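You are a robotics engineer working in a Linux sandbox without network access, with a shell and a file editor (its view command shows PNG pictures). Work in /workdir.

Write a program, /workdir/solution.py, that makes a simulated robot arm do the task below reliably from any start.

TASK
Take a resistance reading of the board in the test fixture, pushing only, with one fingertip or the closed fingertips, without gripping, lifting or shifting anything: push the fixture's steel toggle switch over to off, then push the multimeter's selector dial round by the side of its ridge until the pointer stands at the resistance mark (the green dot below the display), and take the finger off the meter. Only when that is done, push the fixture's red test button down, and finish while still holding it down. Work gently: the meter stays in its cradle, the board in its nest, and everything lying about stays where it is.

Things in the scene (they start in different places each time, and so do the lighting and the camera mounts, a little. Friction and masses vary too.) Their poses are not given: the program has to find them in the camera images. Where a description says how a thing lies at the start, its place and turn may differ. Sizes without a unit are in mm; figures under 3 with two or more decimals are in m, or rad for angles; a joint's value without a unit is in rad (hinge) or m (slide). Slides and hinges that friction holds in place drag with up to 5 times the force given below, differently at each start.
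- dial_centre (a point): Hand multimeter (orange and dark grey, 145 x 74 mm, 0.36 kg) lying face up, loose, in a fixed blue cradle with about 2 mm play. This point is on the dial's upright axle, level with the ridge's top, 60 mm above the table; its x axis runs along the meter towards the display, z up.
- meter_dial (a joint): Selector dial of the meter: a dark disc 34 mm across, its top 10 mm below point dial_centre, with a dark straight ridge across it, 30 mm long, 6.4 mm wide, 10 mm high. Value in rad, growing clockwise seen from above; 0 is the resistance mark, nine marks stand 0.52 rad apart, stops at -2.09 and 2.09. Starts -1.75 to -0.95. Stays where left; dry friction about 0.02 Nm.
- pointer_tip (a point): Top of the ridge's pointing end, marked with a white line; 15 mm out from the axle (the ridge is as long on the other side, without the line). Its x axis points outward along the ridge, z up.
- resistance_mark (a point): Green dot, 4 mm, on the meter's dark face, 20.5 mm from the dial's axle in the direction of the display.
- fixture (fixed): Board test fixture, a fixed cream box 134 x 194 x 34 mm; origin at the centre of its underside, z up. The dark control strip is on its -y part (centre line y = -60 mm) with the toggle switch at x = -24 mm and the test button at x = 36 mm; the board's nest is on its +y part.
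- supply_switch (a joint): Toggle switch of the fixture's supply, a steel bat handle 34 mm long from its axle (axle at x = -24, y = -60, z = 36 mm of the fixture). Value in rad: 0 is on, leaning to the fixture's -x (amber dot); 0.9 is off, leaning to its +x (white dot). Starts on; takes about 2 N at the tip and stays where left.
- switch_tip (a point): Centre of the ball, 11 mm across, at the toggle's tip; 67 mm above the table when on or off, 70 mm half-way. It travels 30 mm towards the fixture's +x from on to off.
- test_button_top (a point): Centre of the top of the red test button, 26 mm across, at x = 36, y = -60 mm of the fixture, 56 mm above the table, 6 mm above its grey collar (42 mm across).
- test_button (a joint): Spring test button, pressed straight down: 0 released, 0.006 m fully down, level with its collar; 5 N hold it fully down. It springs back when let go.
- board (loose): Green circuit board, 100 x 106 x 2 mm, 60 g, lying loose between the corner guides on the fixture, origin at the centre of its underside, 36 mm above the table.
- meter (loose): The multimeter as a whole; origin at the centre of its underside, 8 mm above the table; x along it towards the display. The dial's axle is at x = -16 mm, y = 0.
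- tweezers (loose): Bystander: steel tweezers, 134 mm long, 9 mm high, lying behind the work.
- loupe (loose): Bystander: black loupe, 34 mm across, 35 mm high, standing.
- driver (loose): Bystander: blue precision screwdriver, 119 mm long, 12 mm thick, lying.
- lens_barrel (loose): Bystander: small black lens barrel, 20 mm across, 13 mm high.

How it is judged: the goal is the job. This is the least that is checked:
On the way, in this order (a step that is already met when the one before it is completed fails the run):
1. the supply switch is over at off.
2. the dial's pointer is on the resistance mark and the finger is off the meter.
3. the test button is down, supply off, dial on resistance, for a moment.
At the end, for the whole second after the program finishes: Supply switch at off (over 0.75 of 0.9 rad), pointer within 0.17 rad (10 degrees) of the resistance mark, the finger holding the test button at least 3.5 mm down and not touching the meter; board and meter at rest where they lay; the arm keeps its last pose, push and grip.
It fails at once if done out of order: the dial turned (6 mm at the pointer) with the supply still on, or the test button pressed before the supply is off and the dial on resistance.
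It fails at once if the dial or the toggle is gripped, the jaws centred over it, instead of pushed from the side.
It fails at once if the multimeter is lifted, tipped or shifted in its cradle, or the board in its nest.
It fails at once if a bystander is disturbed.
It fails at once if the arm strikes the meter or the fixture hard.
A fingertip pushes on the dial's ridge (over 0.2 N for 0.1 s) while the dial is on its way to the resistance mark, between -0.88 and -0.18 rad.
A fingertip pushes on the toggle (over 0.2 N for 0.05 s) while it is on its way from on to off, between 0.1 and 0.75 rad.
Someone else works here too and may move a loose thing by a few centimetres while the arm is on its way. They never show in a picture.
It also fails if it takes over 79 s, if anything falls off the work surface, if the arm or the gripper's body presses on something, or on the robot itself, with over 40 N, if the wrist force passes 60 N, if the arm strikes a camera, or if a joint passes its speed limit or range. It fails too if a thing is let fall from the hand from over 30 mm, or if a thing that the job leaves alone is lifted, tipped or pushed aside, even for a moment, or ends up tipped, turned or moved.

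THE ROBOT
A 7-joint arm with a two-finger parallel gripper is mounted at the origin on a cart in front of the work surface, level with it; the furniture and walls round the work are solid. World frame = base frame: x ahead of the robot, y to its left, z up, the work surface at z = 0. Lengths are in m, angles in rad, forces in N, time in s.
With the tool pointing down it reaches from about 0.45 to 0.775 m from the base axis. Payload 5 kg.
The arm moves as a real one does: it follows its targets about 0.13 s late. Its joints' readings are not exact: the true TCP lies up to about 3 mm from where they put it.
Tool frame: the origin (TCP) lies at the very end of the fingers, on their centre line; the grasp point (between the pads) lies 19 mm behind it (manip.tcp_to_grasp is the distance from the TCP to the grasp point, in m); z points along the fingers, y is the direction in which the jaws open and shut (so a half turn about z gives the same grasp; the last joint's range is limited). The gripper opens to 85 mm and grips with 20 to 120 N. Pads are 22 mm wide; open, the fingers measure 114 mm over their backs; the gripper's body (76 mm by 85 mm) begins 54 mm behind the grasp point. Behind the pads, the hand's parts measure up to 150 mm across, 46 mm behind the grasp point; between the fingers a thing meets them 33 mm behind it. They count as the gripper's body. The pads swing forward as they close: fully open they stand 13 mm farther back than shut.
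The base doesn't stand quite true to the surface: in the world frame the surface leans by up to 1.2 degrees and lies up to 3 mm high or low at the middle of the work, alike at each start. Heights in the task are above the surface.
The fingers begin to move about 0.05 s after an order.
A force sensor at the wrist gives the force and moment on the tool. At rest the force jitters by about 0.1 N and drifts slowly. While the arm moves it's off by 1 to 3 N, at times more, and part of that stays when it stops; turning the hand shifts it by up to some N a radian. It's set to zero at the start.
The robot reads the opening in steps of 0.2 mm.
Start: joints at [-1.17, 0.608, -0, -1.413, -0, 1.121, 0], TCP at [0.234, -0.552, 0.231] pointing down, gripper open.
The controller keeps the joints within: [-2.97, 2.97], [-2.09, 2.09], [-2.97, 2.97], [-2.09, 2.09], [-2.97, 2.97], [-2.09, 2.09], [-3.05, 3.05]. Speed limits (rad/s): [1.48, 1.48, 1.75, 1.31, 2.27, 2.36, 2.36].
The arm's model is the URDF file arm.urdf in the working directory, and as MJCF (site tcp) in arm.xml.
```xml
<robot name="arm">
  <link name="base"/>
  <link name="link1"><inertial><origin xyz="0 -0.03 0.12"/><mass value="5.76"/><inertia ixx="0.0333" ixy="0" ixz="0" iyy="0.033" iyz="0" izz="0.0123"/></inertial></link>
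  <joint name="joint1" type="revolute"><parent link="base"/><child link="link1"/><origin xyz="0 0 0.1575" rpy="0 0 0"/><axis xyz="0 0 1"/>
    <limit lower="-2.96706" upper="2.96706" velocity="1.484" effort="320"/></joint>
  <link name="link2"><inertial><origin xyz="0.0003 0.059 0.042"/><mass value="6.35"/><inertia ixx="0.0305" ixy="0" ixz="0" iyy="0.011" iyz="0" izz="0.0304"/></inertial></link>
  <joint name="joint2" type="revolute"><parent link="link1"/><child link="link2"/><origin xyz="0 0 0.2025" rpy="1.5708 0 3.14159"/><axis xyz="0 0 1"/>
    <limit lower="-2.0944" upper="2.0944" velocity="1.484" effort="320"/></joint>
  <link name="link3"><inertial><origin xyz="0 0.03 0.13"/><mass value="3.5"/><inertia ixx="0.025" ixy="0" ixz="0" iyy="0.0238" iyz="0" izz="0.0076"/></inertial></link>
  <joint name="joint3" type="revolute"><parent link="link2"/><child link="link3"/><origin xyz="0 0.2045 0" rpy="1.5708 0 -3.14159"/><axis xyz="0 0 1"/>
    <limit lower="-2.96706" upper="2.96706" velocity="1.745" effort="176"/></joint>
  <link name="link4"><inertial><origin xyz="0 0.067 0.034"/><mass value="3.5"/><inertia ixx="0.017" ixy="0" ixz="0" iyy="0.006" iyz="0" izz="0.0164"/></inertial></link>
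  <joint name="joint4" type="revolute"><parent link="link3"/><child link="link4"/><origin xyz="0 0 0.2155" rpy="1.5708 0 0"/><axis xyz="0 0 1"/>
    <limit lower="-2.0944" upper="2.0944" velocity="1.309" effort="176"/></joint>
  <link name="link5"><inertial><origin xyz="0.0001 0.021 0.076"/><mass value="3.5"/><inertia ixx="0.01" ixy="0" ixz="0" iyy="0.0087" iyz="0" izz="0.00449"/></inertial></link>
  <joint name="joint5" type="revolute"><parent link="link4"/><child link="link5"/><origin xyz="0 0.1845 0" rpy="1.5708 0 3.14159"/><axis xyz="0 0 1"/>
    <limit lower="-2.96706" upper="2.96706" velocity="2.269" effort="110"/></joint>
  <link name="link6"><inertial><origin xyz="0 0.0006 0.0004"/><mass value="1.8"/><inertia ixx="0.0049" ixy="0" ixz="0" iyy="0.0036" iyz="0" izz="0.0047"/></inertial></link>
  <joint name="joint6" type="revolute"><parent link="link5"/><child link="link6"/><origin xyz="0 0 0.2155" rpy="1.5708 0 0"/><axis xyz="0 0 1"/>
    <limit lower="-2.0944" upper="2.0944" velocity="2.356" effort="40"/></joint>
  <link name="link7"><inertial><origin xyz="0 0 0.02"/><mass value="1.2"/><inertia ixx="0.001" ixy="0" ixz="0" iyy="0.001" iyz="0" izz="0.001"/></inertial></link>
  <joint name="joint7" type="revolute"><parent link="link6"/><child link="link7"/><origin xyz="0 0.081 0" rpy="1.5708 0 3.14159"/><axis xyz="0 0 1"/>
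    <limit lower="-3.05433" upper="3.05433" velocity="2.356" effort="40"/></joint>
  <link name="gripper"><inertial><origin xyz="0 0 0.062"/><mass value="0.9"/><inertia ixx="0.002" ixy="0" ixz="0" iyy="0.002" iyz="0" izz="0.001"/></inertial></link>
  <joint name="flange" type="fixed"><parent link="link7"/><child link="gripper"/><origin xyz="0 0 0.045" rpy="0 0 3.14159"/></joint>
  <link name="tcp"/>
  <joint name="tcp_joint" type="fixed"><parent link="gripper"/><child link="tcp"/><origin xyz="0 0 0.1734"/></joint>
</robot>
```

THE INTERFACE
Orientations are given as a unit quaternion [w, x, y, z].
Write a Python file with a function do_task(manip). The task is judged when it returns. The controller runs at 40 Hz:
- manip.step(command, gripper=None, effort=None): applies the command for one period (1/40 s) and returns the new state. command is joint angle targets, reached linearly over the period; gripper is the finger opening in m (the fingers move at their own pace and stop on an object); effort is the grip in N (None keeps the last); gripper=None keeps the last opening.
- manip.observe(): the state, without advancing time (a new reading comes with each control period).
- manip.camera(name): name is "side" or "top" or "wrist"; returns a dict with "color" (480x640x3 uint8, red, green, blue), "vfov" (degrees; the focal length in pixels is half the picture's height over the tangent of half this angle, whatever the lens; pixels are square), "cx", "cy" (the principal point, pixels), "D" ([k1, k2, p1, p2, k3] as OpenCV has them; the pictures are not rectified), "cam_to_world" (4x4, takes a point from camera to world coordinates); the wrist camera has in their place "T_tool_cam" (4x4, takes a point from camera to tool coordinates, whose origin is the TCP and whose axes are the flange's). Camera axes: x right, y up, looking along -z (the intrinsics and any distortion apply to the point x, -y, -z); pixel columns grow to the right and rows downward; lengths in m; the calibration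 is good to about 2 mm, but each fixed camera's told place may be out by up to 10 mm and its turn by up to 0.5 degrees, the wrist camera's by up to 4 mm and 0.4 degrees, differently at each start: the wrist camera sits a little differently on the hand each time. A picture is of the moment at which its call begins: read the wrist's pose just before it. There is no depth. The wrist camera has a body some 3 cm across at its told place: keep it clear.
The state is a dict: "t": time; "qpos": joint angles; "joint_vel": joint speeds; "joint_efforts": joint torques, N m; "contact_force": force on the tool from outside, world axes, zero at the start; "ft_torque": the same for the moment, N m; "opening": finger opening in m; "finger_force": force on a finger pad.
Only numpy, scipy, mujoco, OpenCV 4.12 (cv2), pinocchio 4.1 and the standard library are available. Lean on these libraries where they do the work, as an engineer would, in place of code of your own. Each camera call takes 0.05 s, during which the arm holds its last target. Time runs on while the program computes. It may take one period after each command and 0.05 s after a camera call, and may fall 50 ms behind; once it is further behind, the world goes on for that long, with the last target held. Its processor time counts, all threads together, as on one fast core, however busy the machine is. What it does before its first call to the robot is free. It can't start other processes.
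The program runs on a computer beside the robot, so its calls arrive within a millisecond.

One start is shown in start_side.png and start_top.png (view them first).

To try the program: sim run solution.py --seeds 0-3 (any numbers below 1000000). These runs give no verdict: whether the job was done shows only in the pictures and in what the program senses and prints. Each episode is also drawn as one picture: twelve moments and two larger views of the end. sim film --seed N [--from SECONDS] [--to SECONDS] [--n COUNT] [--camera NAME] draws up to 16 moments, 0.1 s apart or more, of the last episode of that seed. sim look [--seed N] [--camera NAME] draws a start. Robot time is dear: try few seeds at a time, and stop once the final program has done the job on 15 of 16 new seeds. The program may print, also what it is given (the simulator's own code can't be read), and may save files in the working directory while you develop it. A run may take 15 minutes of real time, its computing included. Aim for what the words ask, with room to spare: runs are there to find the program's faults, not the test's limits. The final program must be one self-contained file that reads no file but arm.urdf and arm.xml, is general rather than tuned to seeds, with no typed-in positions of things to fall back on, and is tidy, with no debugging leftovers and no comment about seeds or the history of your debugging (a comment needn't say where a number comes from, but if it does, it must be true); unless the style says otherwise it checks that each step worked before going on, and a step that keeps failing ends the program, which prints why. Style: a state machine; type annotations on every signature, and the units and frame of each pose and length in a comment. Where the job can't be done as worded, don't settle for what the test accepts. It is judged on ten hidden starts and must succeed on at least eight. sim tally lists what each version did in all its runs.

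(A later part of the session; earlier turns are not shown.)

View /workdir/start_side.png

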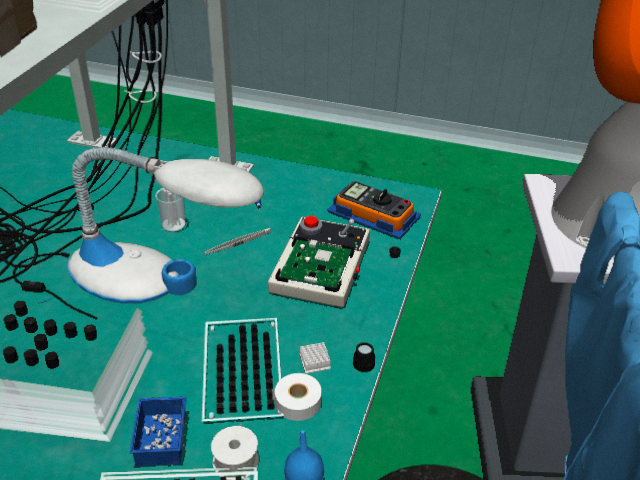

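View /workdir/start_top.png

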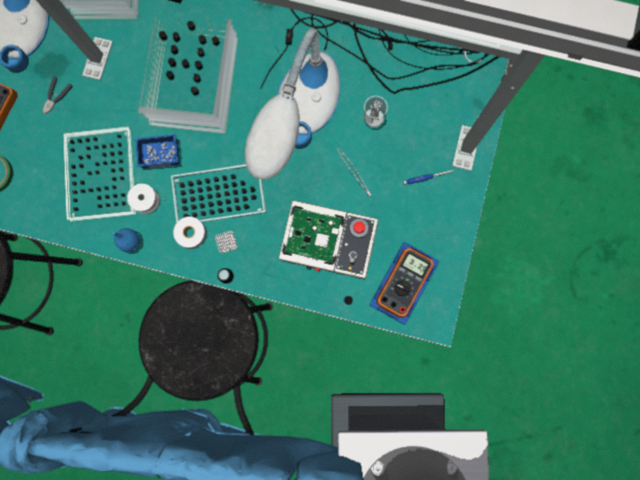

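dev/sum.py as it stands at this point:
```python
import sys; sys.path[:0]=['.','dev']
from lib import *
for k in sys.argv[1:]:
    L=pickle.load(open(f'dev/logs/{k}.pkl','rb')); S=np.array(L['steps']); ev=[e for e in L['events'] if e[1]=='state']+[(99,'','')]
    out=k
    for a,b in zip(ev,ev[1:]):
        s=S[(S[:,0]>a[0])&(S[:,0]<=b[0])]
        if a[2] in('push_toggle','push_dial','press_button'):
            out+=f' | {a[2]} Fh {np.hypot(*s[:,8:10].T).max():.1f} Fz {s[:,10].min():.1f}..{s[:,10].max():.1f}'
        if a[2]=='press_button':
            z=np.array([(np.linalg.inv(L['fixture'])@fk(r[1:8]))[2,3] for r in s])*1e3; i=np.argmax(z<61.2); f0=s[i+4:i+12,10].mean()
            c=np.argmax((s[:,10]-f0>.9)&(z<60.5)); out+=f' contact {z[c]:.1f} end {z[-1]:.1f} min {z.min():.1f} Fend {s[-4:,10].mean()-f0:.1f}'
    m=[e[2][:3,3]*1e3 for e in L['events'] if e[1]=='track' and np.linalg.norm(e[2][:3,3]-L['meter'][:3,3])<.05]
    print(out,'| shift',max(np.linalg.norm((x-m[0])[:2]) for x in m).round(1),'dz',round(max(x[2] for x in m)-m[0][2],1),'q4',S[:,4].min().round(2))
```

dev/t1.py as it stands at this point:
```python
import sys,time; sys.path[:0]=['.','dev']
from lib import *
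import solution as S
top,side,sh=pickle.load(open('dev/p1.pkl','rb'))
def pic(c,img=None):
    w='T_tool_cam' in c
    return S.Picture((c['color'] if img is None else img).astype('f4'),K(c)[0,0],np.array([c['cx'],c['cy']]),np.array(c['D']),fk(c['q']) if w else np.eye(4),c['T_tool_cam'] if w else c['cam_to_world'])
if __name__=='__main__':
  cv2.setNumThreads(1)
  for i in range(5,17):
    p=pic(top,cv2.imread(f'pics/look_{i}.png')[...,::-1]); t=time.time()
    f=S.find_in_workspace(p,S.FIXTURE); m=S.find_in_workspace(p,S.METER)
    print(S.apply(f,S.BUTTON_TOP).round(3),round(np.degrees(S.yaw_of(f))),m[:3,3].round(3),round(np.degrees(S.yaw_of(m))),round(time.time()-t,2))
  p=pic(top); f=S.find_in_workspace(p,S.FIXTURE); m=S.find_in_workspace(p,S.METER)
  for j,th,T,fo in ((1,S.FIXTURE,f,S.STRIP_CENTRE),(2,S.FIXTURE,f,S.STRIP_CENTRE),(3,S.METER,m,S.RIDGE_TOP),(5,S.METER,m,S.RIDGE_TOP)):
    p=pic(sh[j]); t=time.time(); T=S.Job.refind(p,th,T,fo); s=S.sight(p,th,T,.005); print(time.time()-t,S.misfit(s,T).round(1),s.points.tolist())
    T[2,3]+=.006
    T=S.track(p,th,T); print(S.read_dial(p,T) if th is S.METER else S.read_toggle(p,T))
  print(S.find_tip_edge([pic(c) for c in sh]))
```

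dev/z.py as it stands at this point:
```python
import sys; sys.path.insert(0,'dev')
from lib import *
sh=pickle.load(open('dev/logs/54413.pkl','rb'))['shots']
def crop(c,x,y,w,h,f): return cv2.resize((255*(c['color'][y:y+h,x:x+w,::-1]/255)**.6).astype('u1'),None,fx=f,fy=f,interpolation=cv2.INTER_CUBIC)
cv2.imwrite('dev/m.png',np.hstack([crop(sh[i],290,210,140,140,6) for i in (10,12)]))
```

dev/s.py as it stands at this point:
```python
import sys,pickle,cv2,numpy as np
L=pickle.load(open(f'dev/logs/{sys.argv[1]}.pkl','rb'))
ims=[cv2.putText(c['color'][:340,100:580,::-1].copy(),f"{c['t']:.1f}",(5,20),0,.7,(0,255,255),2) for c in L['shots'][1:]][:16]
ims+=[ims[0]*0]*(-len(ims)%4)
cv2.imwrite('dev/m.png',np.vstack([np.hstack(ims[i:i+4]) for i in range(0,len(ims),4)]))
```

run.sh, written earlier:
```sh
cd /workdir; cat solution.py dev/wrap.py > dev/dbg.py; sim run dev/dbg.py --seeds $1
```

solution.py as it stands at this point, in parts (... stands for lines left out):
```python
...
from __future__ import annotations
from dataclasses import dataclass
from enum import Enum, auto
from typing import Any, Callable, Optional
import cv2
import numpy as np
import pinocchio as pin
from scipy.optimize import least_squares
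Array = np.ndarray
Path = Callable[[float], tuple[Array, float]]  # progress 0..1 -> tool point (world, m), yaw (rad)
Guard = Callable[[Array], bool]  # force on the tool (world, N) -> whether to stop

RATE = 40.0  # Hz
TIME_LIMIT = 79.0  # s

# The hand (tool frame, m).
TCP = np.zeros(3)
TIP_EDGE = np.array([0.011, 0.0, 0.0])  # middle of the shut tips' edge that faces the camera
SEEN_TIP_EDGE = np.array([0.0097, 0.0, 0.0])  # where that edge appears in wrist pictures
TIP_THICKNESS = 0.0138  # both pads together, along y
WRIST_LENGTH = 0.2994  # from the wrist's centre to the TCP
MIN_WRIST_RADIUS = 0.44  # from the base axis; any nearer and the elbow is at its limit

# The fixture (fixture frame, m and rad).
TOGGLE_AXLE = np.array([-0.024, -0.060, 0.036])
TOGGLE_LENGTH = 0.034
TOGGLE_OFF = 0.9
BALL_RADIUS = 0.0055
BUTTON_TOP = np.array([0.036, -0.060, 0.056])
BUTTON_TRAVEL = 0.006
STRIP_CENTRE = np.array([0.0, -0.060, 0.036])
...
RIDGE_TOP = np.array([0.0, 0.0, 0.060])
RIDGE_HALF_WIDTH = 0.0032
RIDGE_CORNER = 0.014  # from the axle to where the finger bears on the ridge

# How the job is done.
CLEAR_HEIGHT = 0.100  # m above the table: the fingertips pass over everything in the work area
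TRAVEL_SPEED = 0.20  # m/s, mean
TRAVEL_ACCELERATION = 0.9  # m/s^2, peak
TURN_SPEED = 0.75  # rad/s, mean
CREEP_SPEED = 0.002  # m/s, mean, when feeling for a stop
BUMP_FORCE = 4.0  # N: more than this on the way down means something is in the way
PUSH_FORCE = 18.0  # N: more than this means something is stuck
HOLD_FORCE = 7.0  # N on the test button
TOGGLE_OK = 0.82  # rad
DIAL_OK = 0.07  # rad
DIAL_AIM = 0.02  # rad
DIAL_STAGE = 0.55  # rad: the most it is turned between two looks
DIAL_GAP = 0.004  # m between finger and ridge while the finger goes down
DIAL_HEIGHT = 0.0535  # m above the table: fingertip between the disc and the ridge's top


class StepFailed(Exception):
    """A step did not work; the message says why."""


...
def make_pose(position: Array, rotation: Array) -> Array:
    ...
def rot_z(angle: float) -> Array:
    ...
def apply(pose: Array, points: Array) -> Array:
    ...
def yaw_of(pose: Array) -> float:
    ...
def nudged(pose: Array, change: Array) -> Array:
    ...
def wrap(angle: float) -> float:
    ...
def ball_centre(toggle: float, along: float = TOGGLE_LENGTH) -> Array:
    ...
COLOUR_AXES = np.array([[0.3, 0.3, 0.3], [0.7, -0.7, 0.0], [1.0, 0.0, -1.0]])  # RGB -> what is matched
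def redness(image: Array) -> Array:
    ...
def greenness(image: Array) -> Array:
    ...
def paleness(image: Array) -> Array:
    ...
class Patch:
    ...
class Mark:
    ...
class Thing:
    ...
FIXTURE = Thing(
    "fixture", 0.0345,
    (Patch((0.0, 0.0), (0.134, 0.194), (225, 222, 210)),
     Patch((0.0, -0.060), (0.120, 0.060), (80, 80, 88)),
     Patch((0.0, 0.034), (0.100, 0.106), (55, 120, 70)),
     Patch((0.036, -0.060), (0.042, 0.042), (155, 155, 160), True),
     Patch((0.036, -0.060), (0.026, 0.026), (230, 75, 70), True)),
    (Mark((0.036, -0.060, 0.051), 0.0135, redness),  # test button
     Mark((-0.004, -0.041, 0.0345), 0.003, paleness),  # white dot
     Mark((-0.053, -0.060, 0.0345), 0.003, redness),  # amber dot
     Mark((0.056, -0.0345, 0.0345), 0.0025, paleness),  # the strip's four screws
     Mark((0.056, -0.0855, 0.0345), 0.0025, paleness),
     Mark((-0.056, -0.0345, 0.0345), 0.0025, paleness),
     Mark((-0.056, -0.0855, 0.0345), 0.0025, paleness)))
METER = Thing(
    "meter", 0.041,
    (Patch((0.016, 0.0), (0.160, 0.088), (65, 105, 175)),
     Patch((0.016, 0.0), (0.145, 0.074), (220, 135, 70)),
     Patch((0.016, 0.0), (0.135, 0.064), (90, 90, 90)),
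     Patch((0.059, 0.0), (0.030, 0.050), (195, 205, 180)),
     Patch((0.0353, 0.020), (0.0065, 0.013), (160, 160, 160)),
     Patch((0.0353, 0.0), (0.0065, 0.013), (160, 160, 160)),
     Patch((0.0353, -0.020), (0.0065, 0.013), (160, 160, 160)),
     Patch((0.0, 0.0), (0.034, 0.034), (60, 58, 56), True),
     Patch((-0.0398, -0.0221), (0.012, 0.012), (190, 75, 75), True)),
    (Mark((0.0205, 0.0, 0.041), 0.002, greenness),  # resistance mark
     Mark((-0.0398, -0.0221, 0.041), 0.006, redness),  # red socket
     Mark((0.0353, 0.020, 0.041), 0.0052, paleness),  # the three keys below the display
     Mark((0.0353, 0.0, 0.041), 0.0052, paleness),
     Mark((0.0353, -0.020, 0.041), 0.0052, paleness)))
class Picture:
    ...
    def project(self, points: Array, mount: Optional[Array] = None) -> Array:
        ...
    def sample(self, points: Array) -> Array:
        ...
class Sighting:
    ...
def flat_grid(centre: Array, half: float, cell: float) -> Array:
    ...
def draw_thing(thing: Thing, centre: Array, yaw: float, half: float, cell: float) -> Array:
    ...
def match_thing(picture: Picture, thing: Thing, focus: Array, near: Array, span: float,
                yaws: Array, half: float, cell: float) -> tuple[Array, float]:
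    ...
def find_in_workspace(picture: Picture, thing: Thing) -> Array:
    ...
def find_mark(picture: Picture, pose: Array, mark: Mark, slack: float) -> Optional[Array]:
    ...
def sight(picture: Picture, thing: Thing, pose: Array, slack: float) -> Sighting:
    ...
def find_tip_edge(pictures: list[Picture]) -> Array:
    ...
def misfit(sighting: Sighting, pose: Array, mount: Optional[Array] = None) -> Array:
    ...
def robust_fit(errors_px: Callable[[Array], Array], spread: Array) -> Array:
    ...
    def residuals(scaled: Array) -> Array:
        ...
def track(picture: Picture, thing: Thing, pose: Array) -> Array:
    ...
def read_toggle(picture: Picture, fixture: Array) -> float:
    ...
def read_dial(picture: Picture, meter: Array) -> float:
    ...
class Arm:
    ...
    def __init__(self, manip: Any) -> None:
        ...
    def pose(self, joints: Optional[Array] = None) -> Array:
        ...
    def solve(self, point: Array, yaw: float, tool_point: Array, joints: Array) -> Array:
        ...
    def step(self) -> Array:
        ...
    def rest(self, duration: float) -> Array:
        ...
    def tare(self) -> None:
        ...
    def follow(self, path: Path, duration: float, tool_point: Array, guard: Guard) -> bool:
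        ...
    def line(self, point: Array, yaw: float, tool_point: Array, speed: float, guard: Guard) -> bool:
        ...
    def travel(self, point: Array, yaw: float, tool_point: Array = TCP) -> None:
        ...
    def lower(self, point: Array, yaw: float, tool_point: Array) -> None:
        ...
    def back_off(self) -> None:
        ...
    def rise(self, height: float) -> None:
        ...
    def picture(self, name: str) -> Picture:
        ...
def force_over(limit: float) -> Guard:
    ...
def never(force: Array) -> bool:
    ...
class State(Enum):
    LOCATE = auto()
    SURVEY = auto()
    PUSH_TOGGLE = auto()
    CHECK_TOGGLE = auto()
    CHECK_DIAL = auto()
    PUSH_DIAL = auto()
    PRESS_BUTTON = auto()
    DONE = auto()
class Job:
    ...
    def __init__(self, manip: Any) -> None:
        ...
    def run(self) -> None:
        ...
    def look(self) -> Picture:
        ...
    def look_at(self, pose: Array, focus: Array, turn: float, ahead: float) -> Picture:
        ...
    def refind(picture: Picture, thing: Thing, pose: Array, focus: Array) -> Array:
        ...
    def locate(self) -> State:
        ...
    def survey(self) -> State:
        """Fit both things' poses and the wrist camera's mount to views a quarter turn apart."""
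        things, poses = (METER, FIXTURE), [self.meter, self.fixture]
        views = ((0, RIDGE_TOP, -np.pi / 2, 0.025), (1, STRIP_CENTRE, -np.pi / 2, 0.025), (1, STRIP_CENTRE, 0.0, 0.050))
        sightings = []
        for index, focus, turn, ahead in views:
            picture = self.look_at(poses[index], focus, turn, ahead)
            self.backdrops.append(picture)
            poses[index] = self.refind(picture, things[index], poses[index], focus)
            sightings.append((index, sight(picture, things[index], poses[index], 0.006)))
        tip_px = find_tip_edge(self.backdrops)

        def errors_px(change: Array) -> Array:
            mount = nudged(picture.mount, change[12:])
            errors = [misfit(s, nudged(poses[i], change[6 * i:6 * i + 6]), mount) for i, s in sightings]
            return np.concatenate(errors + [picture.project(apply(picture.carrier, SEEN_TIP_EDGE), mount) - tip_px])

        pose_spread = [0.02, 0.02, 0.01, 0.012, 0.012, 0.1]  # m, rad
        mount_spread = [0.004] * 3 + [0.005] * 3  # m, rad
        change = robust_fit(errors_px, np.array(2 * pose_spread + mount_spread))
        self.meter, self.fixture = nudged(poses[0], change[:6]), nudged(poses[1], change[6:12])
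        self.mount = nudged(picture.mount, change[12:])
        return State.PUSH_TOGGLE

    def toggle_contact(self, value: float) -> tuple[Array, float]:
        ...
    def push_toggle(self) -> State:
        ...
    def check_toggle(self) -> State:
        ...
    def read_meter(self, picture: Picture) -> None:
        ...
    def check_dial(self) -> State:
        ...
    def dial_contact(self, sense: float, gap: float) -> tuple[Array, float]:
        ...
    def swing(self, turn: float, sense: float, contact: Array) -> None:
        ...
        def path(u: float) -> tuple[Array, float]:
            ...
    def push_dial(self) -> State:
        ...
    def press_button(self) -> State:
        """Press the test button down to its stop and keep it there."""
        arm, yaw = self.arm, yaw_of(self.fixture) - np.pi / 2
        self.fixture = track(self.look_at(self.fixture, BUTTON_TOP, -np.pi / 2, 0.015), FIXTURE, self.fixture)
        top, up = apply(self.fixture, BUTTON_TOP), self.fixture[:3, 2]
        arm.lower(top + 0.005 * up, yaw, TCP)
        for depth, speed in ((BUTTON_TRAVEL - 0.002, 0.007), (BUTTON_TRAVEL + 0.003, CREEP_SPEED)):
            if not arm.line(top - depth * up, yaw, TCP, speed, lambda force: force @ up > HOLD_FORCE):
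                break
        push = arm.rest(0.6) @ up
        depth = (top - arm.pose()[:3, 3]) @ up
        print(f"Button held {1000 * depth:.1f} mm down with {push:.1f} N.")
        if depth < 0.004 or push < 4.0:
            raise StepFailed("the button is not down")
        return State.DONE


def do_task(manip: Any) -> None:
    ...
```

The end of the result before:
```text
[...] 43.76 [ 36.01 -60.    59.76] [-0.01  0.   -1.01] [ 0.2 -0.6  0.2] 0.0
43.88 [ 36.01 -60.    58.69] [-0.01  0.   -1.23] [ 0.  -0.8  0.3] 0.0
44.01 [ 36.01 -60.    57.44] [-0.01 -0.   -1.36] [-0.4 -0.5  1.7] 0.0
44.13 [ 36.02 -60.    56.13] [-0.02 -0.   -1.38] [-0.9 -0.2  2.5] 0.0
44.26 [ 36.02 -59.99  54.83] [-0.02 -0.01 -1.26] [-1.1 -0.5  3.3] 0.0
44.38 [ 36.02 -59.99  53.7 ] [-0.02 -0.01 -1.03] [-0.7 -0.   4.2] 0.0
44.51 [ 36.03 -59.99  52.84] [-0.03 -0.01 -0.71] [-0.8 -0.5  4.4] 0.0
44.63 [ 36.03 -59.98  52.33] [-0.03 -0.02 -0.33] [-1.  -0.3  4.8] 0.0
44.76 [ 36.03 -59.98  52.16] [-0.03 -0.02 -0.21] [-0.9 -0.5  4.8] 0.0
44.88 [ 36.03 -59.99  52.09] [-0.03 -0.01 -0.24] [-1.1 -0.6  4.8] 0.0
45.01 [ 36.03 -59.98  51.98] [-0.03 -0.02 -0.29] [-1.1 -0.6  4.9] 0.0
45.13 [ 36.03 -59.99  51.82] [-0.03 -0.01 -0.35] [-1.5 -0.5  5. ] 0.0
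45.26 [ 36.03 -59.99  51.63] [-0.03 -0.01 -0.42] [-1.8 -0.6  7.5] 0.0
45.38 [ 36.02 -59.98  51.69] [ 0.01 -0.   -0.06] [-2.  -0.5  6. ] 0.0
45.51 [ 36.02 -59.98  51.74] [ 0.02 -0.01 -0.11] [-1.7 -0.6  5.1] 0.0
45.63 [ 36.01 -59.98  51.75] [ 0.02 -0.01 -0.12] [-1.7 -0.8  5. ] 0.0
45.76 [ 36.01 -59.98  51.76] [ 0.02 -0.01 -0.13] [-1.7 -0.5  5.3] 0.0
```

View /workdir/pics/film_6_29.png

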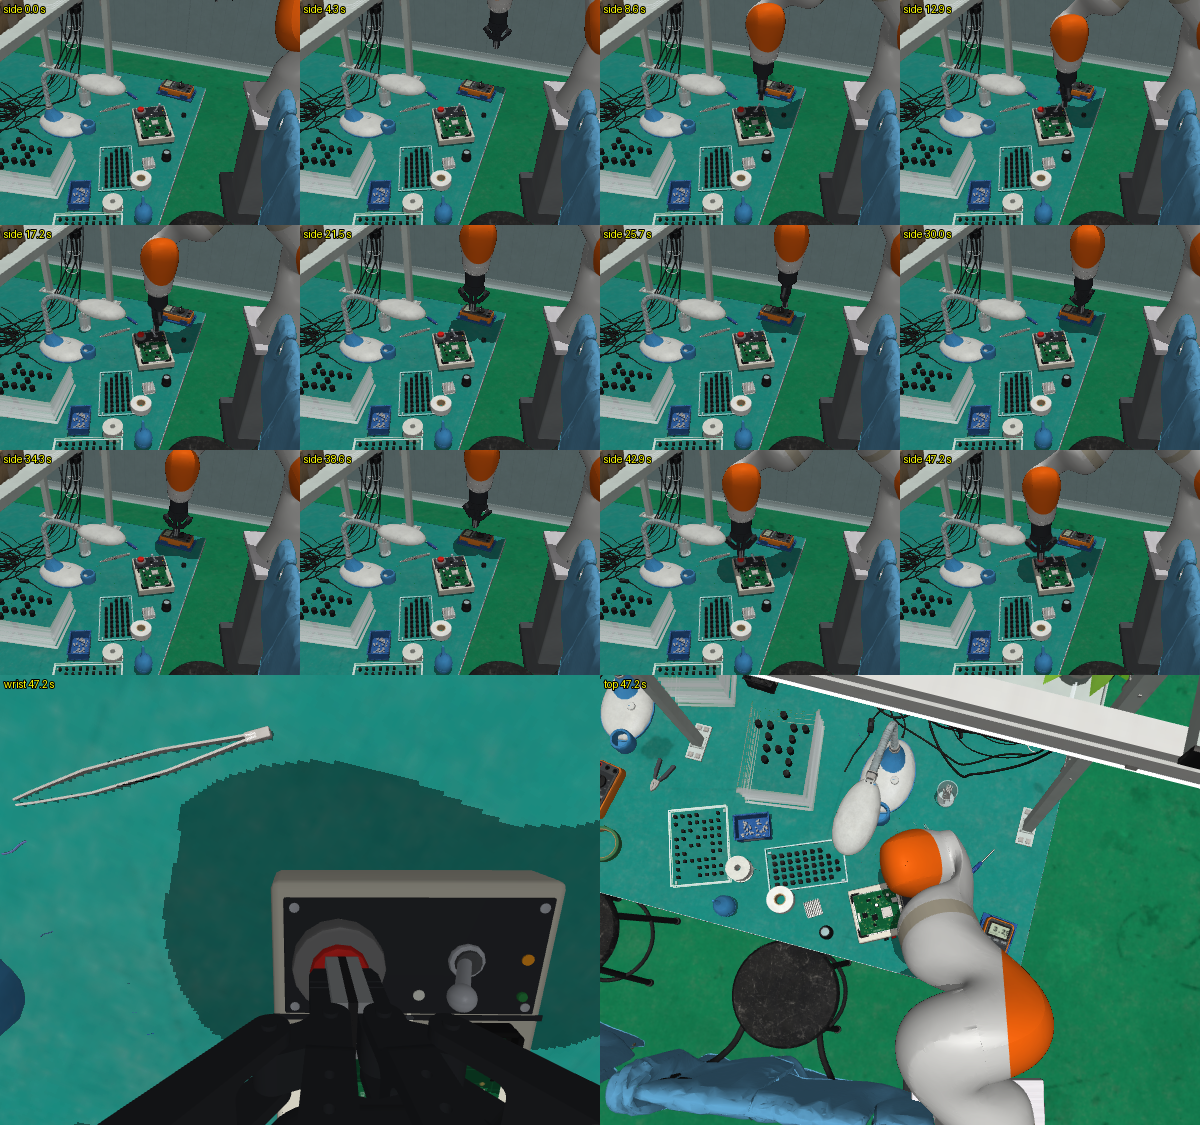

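```bash
cd /workdir; python - <<'E'
s=open('solution.py').read()
def rep(a,b):
    global s
    assert a in s,a
    s=s.replace(a,b)
rep("0.0097, 0.0","0.0092, 0.0")
i=s.index("        def errors_px(change"); j=s.index("        return State.PUSH_TOGGLE\n\n    def toggle_contact")
s=s[:i]+'''        def unpack(change: Array) -> tuple[list[Array], Array]:
            """Both things' poses (world), which share the table's lean, and the mount (tool)."""
            lean, mount, shifts = change[:2], change[2:8], change[8:].reshape(2, 4)
            return ([nudged(pose, np.r_[shift[:3], lean, shift[3]]) for pose, shift in zip(poses, shifts)],
                    nudged(picture.mount, mount))

        def errors_px(change: Array) -> Array:
            fitted, mount = unpack(change)
            tip_error = picture.project(apply(picture.carrier, SEEN_TIP_EDGE), mount) - tip_px
            return np.concatenate([misfit(sighting, fitted[i], mount) for i, sighting in sightings] + [tip_error])

        lean_spread = [0.015] * 2  # rad
        mount_spread = [0.004] * 3 + [0.005] * 3  # m, rad
        shift_spread = [0.02, 0.02, 0.01, 0.1]  # m, rad
        change = robust_fit(errors_px, np.array(lean_spread + mount_spread + 2 * shift_spread))
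        (self.meter, self.fixture), self.mount = unpack(change)
'''+s[j:]
i=s.index("        for depth, speed in"); j=s.index('        print(f"Button held')
s=s[:i]+'''        last_free = arm.pose()[:3, 3]  # TCP (world, m) when it last felt nothing

        def at_stop(force: Array) -> bool:
            nonlocal last_free
            if force @ up < TOUCH_FORCE:
                last_free = arm.pose()[:3, 3]
            return bool(force @ up > HOLD_FORCE)

        if arm.line(top - BUTTON_TRAVEL / 2 * up, yaw, TCP, 0.007, at_stop):
            arm.line(top - 1.5 * BUTTON_TRAVEL * up, yaw, TCP, CREEP_SPEED, at_stop)
        push = arm.rest(0.6) @ up
        depth = (last_free - arm.pose()[:3, 3]) @ up
'''+s[j:]
rep("if depth < 0.004 or push < 4.0:","if depth < 0.0045 or push < 3.5:")
rep("BUMP_FORCE = ","TOUCH_FORCE = 0.9  # N: less than this is sensor noise\nBUMP_FORCE = ")
open('solution.py','w').write(s)
w=open('dev/wrap.py').read()
w=w.replace("r[12:]","r[2:8]"); open('dev/wrap.py','w').write(w)
E
cat solution.py > dev/p2.py; cat >> dev/p2.py <<'E'
def do_task(manip):
    cv2.setNumThreads(1)
    j=Job(manip); j.locate(); j.survey(); a=j.arm
    print('mount',(j.mount[:3,3]*1e3).round(1), j.fixture[:3,2:].round(4).T, j.meter[:3,3])
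    def touch(n,T,p,yaw):
        w=apply(T,np.array(p)); a.travel(np.r_[w[:2],.1],yaw); a.lower(w+[0,0,.004],yaw,TCP)
        zs=[]
        def g(f): zs.append((apply(np.linalg.inv(T),a.pose()[:3,3])[2],f[2])); return f[2]>1.2
        r=a.line(w-[0,0,.004],yaw,TCP,.003,g); print(n,r,p[2]*1e3,(np.array(zs[-3:])*[1e3,1]).round(2).tolist()); a.rise(.1)
    j.check_dial(); d=j.dial; y=yaw_of(j.meter)-d-np.pi/2
    touch('ridge',j.meter,rot_z(-d)@[0.004,0.0,.06],y)
E
sim run dev/p2.py --seeds 6; sim run dev/p2.py --seeds 12;sim run dev/p2.py --seeds 24
```

```text
seed 6: ran (19.41 s, 0.28 s of it while the program computed)
  peaks (forces smoothed over 0.04 s; joint_speed as a share of its limit): {'wrist_N': 6.23, 'joint_speed': 0.51}
  printed:
    mount [  75.5  -19.  -139.5] [[0.016  0.0023 0.9999]
     [0.552  0.1401 0.0051]] [ 0.58161987 -0.08091132  0.00453599]
    Dial at -1.21 rad.
    ridge False 59.99999999999999 [[59.17, 0.03], [59.06, 0.87], [58.96, 3.97]]
seed 6 drawn, picture: /workdir/pics/film_8_6.png
1 run
seed 12: ran (18.91 s, 0.28 s of it while the program computed)
  peaks (forces smoothed over 0.04 s; joint_speed as a share of its limit): {'wrist_N': 3.97, 'joint_speed': 0.51}
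  printed:
    mount [  74.2  -17.4 -139.9] [[0.0151 0.0046 0.9999]
     [0.528  0.1164 0.0056]] [ 0.56145353 -0.06153072  0.00460252]
    Dial at -1.02 rad.
    ridge False 60.0 [[59.52, 0.75], [59.4, 0.59], [59.29, 1.29]]
seed 12 drawn, picture: /workdir/pics/film_9_12.png
1 run
seed 24: ran (20.35 s, 0.57 s of it while the program computed)
  peaks (forces smoothed over 0.04 s; joint_speed as a share of its limit): {'wrist_N': 4.67, 'joint_speed': 0.53}
  printed:
    mount [  72.4  -14.6 -143.3] [[0.0133 0.0016 0.9999]
     [0.5685 0.2243 0.0045]] [ 0.59729739 -0.09539626  0.00466124]
    Dial at -1.15 rad.
    ridge False 60.0 [[59.06, -0.33], [58.94, -0.08], [58.83, 2.03]]
seed 24 drawn, picture: /workdir/pics/film_10_24.png
1 run
```

```bash
cd /workdir; sed -i 's/DIAL_HEIGHT = 0.0535/DIAL_HEIGHT = 0.053/' solution.py; bash dev/run.sh 100-105 > dev/o.txt; grep -v -E "match_thing|track|read_dial|find_tip|printed|drawn" dev/o.txt; grep match_thing dev/o.txt | awk '{print $4}' | sort | head -3; python dev/sum.py $(grep ' log ' dev/o.txt | awk '{print $2}')
```

```text
seed 100: ran (23.08 s, 0.33 s of it while the program computed)
  peaks (forces smoothed over 0.04 s; joint_speed as a share of its limit): {'wrist_N': 1.67, 'joint_speed': 0.5}
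    SURVEY failed: the fingertips do not stand out in the wrist pictures.
      [15.5] sight fixture 5
    SURVEY failed: the fingertips do not stand out in the wrist pictures.
      [21.7] sight fixture 4
    SURVEY failed: the fingertips do not stand out in the wrist pictures.
    Giving up: SURVEY has not worked in 3 tries.
    log 20962
seed 101: ran (42.22 s, 0.44 s of it while the program computed)
  peaks (forces smoothed over 0.04 s; joint_speed as a share of its limit): {'wrist_N': 10.84, 'joint_speed': 0.53}
      [9.2] robust_fit err 0.07/0.24 mount [ 2.3 -2.   2.3 -3.7  2.9  2.8]
      fix [535.3 130.    4.9] yaw -14.1 tilt [1.  0.3] meter [524.7 -52.5   5. ] yaw -15.3 tilt [1.  0.3]
    Toggle at 0.90 rad.
    Dial at -0.97 rad.
    Dial at -0.01 rad.
    Button held 6.2 mm down with 5.2 N.
    Done after 40.9 s.
    log 77534
seed 102: ran (44.41 s, 0.56 s of it while the program computed)
  peaks (forces smoothed over 0.04 s; joint_speed as a share of its limit): {'wrist_N': 10.41, 'joint_speed': 0.63}
      [9.3] robust_fit err 0.10/1.85 mount [-0.4 -0.8 -2.7 -0.5  0.6  1.1]
      fix [584.4 148.    4.7] yaw -3.7 tilt [0.8 0. ] meter [446.2 -49.    6.8] yaw -8.4 tilt [0.8 0. ]
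    Toggle at 0.90 rad.
    CHECK_DIAL failed: the dial's white line is not visible.
    CHECK_DIAL failed: the dial's white line is not visible.
    Dial at -0.94 rad.
      [30.2] sight meter 3
      [30.2] sight meter 3
    Dial at 0.01 rad.
    Button held 6.1 mm down with 4.3 N.
    Done after 43.1 s.
    log 55453
seed 103: ran (24.22 s, 0.35 s of it while the program computed)
  peaks (forces smoothed over 0.04 s; joint_speed as a share of its limit): {'wrist_N': 1.73, 'joint_speed': 0.63}
    SURVEY failed: the fingertips do not stand out in the wrist pictures.
      [16.1] sight fixture 4
    SURVEY failed: the fingertips do not stand out in the wrist pictures.
      [22.9] sight fixture 4
    SURVEY failed: the fingertips do not stand out in the wrist pictures.
    Giving up: SURVEY has not worked in 3 tries.
    log 63116
seed 104: ran (50.7 s, 0.45 s of it while the program computed)
  peaks (forces smoothed over 0.04 s; joint_speed as a share of its limit): {'wrist_N': 9.91, 'joint_speed': 0.69}
      [9.4] robust_fit err 0.05/0.21 mount [ 2.9 -0.3  2.   0.1 -0.1  0.1]
      fix [655.9 105.1   3.4] yaw -31.5 tilt [0.8 0.2] meter [491.9 -30.7   5.6] yaw -25.1 tilt [0.8 0.2]
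    Toggle at 0.90 rad.
    Dial at -1.22 rad.
    PUSH_DIAL failed: only 2 marks of the meter are visible.
    Dial at -0.42 rad.
    Dial at -0.01 rad.
    Button held 6.2 mm down with 4.6 N.
    Done after 49.4 s.
    log 50193
seed 105: ran (45.09 s, 0.59 s of it while the program computed)
  peaks (forces smoothed over 0.04 s; joint_speed as a share of its limit): {'wrist_N': 9.18, 'joint_speed': 0.62}
      [9.7] robust_fit err 0.07/1.17 mount [ 0.2 -5.1  1.7 -5.2  0.8  6.4]
      fix [585.1 151.2   4.2] yaw -26.9 tilt [1.  0.2] meter [604.9 -64.8   3.5] yaw -28.8 tilt [1.  0.2]
    Toggle at 0.91 rad.
      [22.4] sight meter 3
    Dial at -1.25 rad.
    Dial at 0.00 rad.
    Button held 6.3 mm down with 5.0 N.
    Done after 43.8 s.
    log 34007
6 run
0.40
0.41
0.41
Traceback (most recent call last):
  File "/workdir/dev/sum.py", line 14, in <module>
    print(out,'| shift',max(np.linalg.norm((x-m[0])[:2]) for x in m).round(1),'dz',round(max(x[2] for x in m)-m[0][2],1),'q4',S[:,4].min().round(2))
                        ~~~^^^^^^^^^^^^^^^^^^^^^^^^^^^^^^^^^^^^^^^^^
ValueError: max() iterable argument is empty
```

```bash
cd /workdir; cat > dev/z.py <<'E'
import sys; sys.path[:0]=['.','dev']
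from t1 import *
rows=[]
for k in (20962,63116,55453):
    sh=pickle.load(open(f'dev/logs/{k}.pkl','rb'))['shots'][1:6]
    cr=[c['color'][245:335,302:392] for c in sh]
    g=np.max([S.greenness(c.astype('f4')) for c in cr],0); print(np.median(g[:10]),g[70,35:60].round(2))
    rows.append(np.hstack([c[...,::-1] for c in cr]+[np.dstack([np.clip(g*500,0,255).astype('u1')]*3)]))
cv2.imwrite('dev/m2.png',cv2.resize(np.vstack(rows),None,fx=3,fy=3))
E
python dev/z.py; python dev/s.py 55453; cp dev/m.png dev/m3.png; python dev/s.py 50193
```

View /workdir/dev/m2.png

View /workdir/dev/m3.png

View /workdir/dev/m.png

```text
0.37168142 [0.05 0.04 0.04 0.04 0.05 0.04 0.04 0.04 0.05 0.04 0.05 0.04 0.06 0.14
 0.21 0.2  0.2  0.2  0.24 0.18 0.15 0.09 0.05 0.04 0.04]
0.3624454 [0.19 0.2  0.12 0.07 0.05 0.05 0.05 0.05 0.05 0.05 0.05 0.05 0.05 0.05
 0.05 0.05 0.05 0.05 0.05 0.08 0.15 0.18 0.2  0.2  0.19]
0.36065573 [0.02 0.02 0.01 0.01 0.01 0.02 0.01 0.02 0.01 0.01 0.01 0.01 0.02 0.01
 0.02 0.01 0.03 0.01 0.01 0.01 0.   0.02 0.   0.01 0.01]
```

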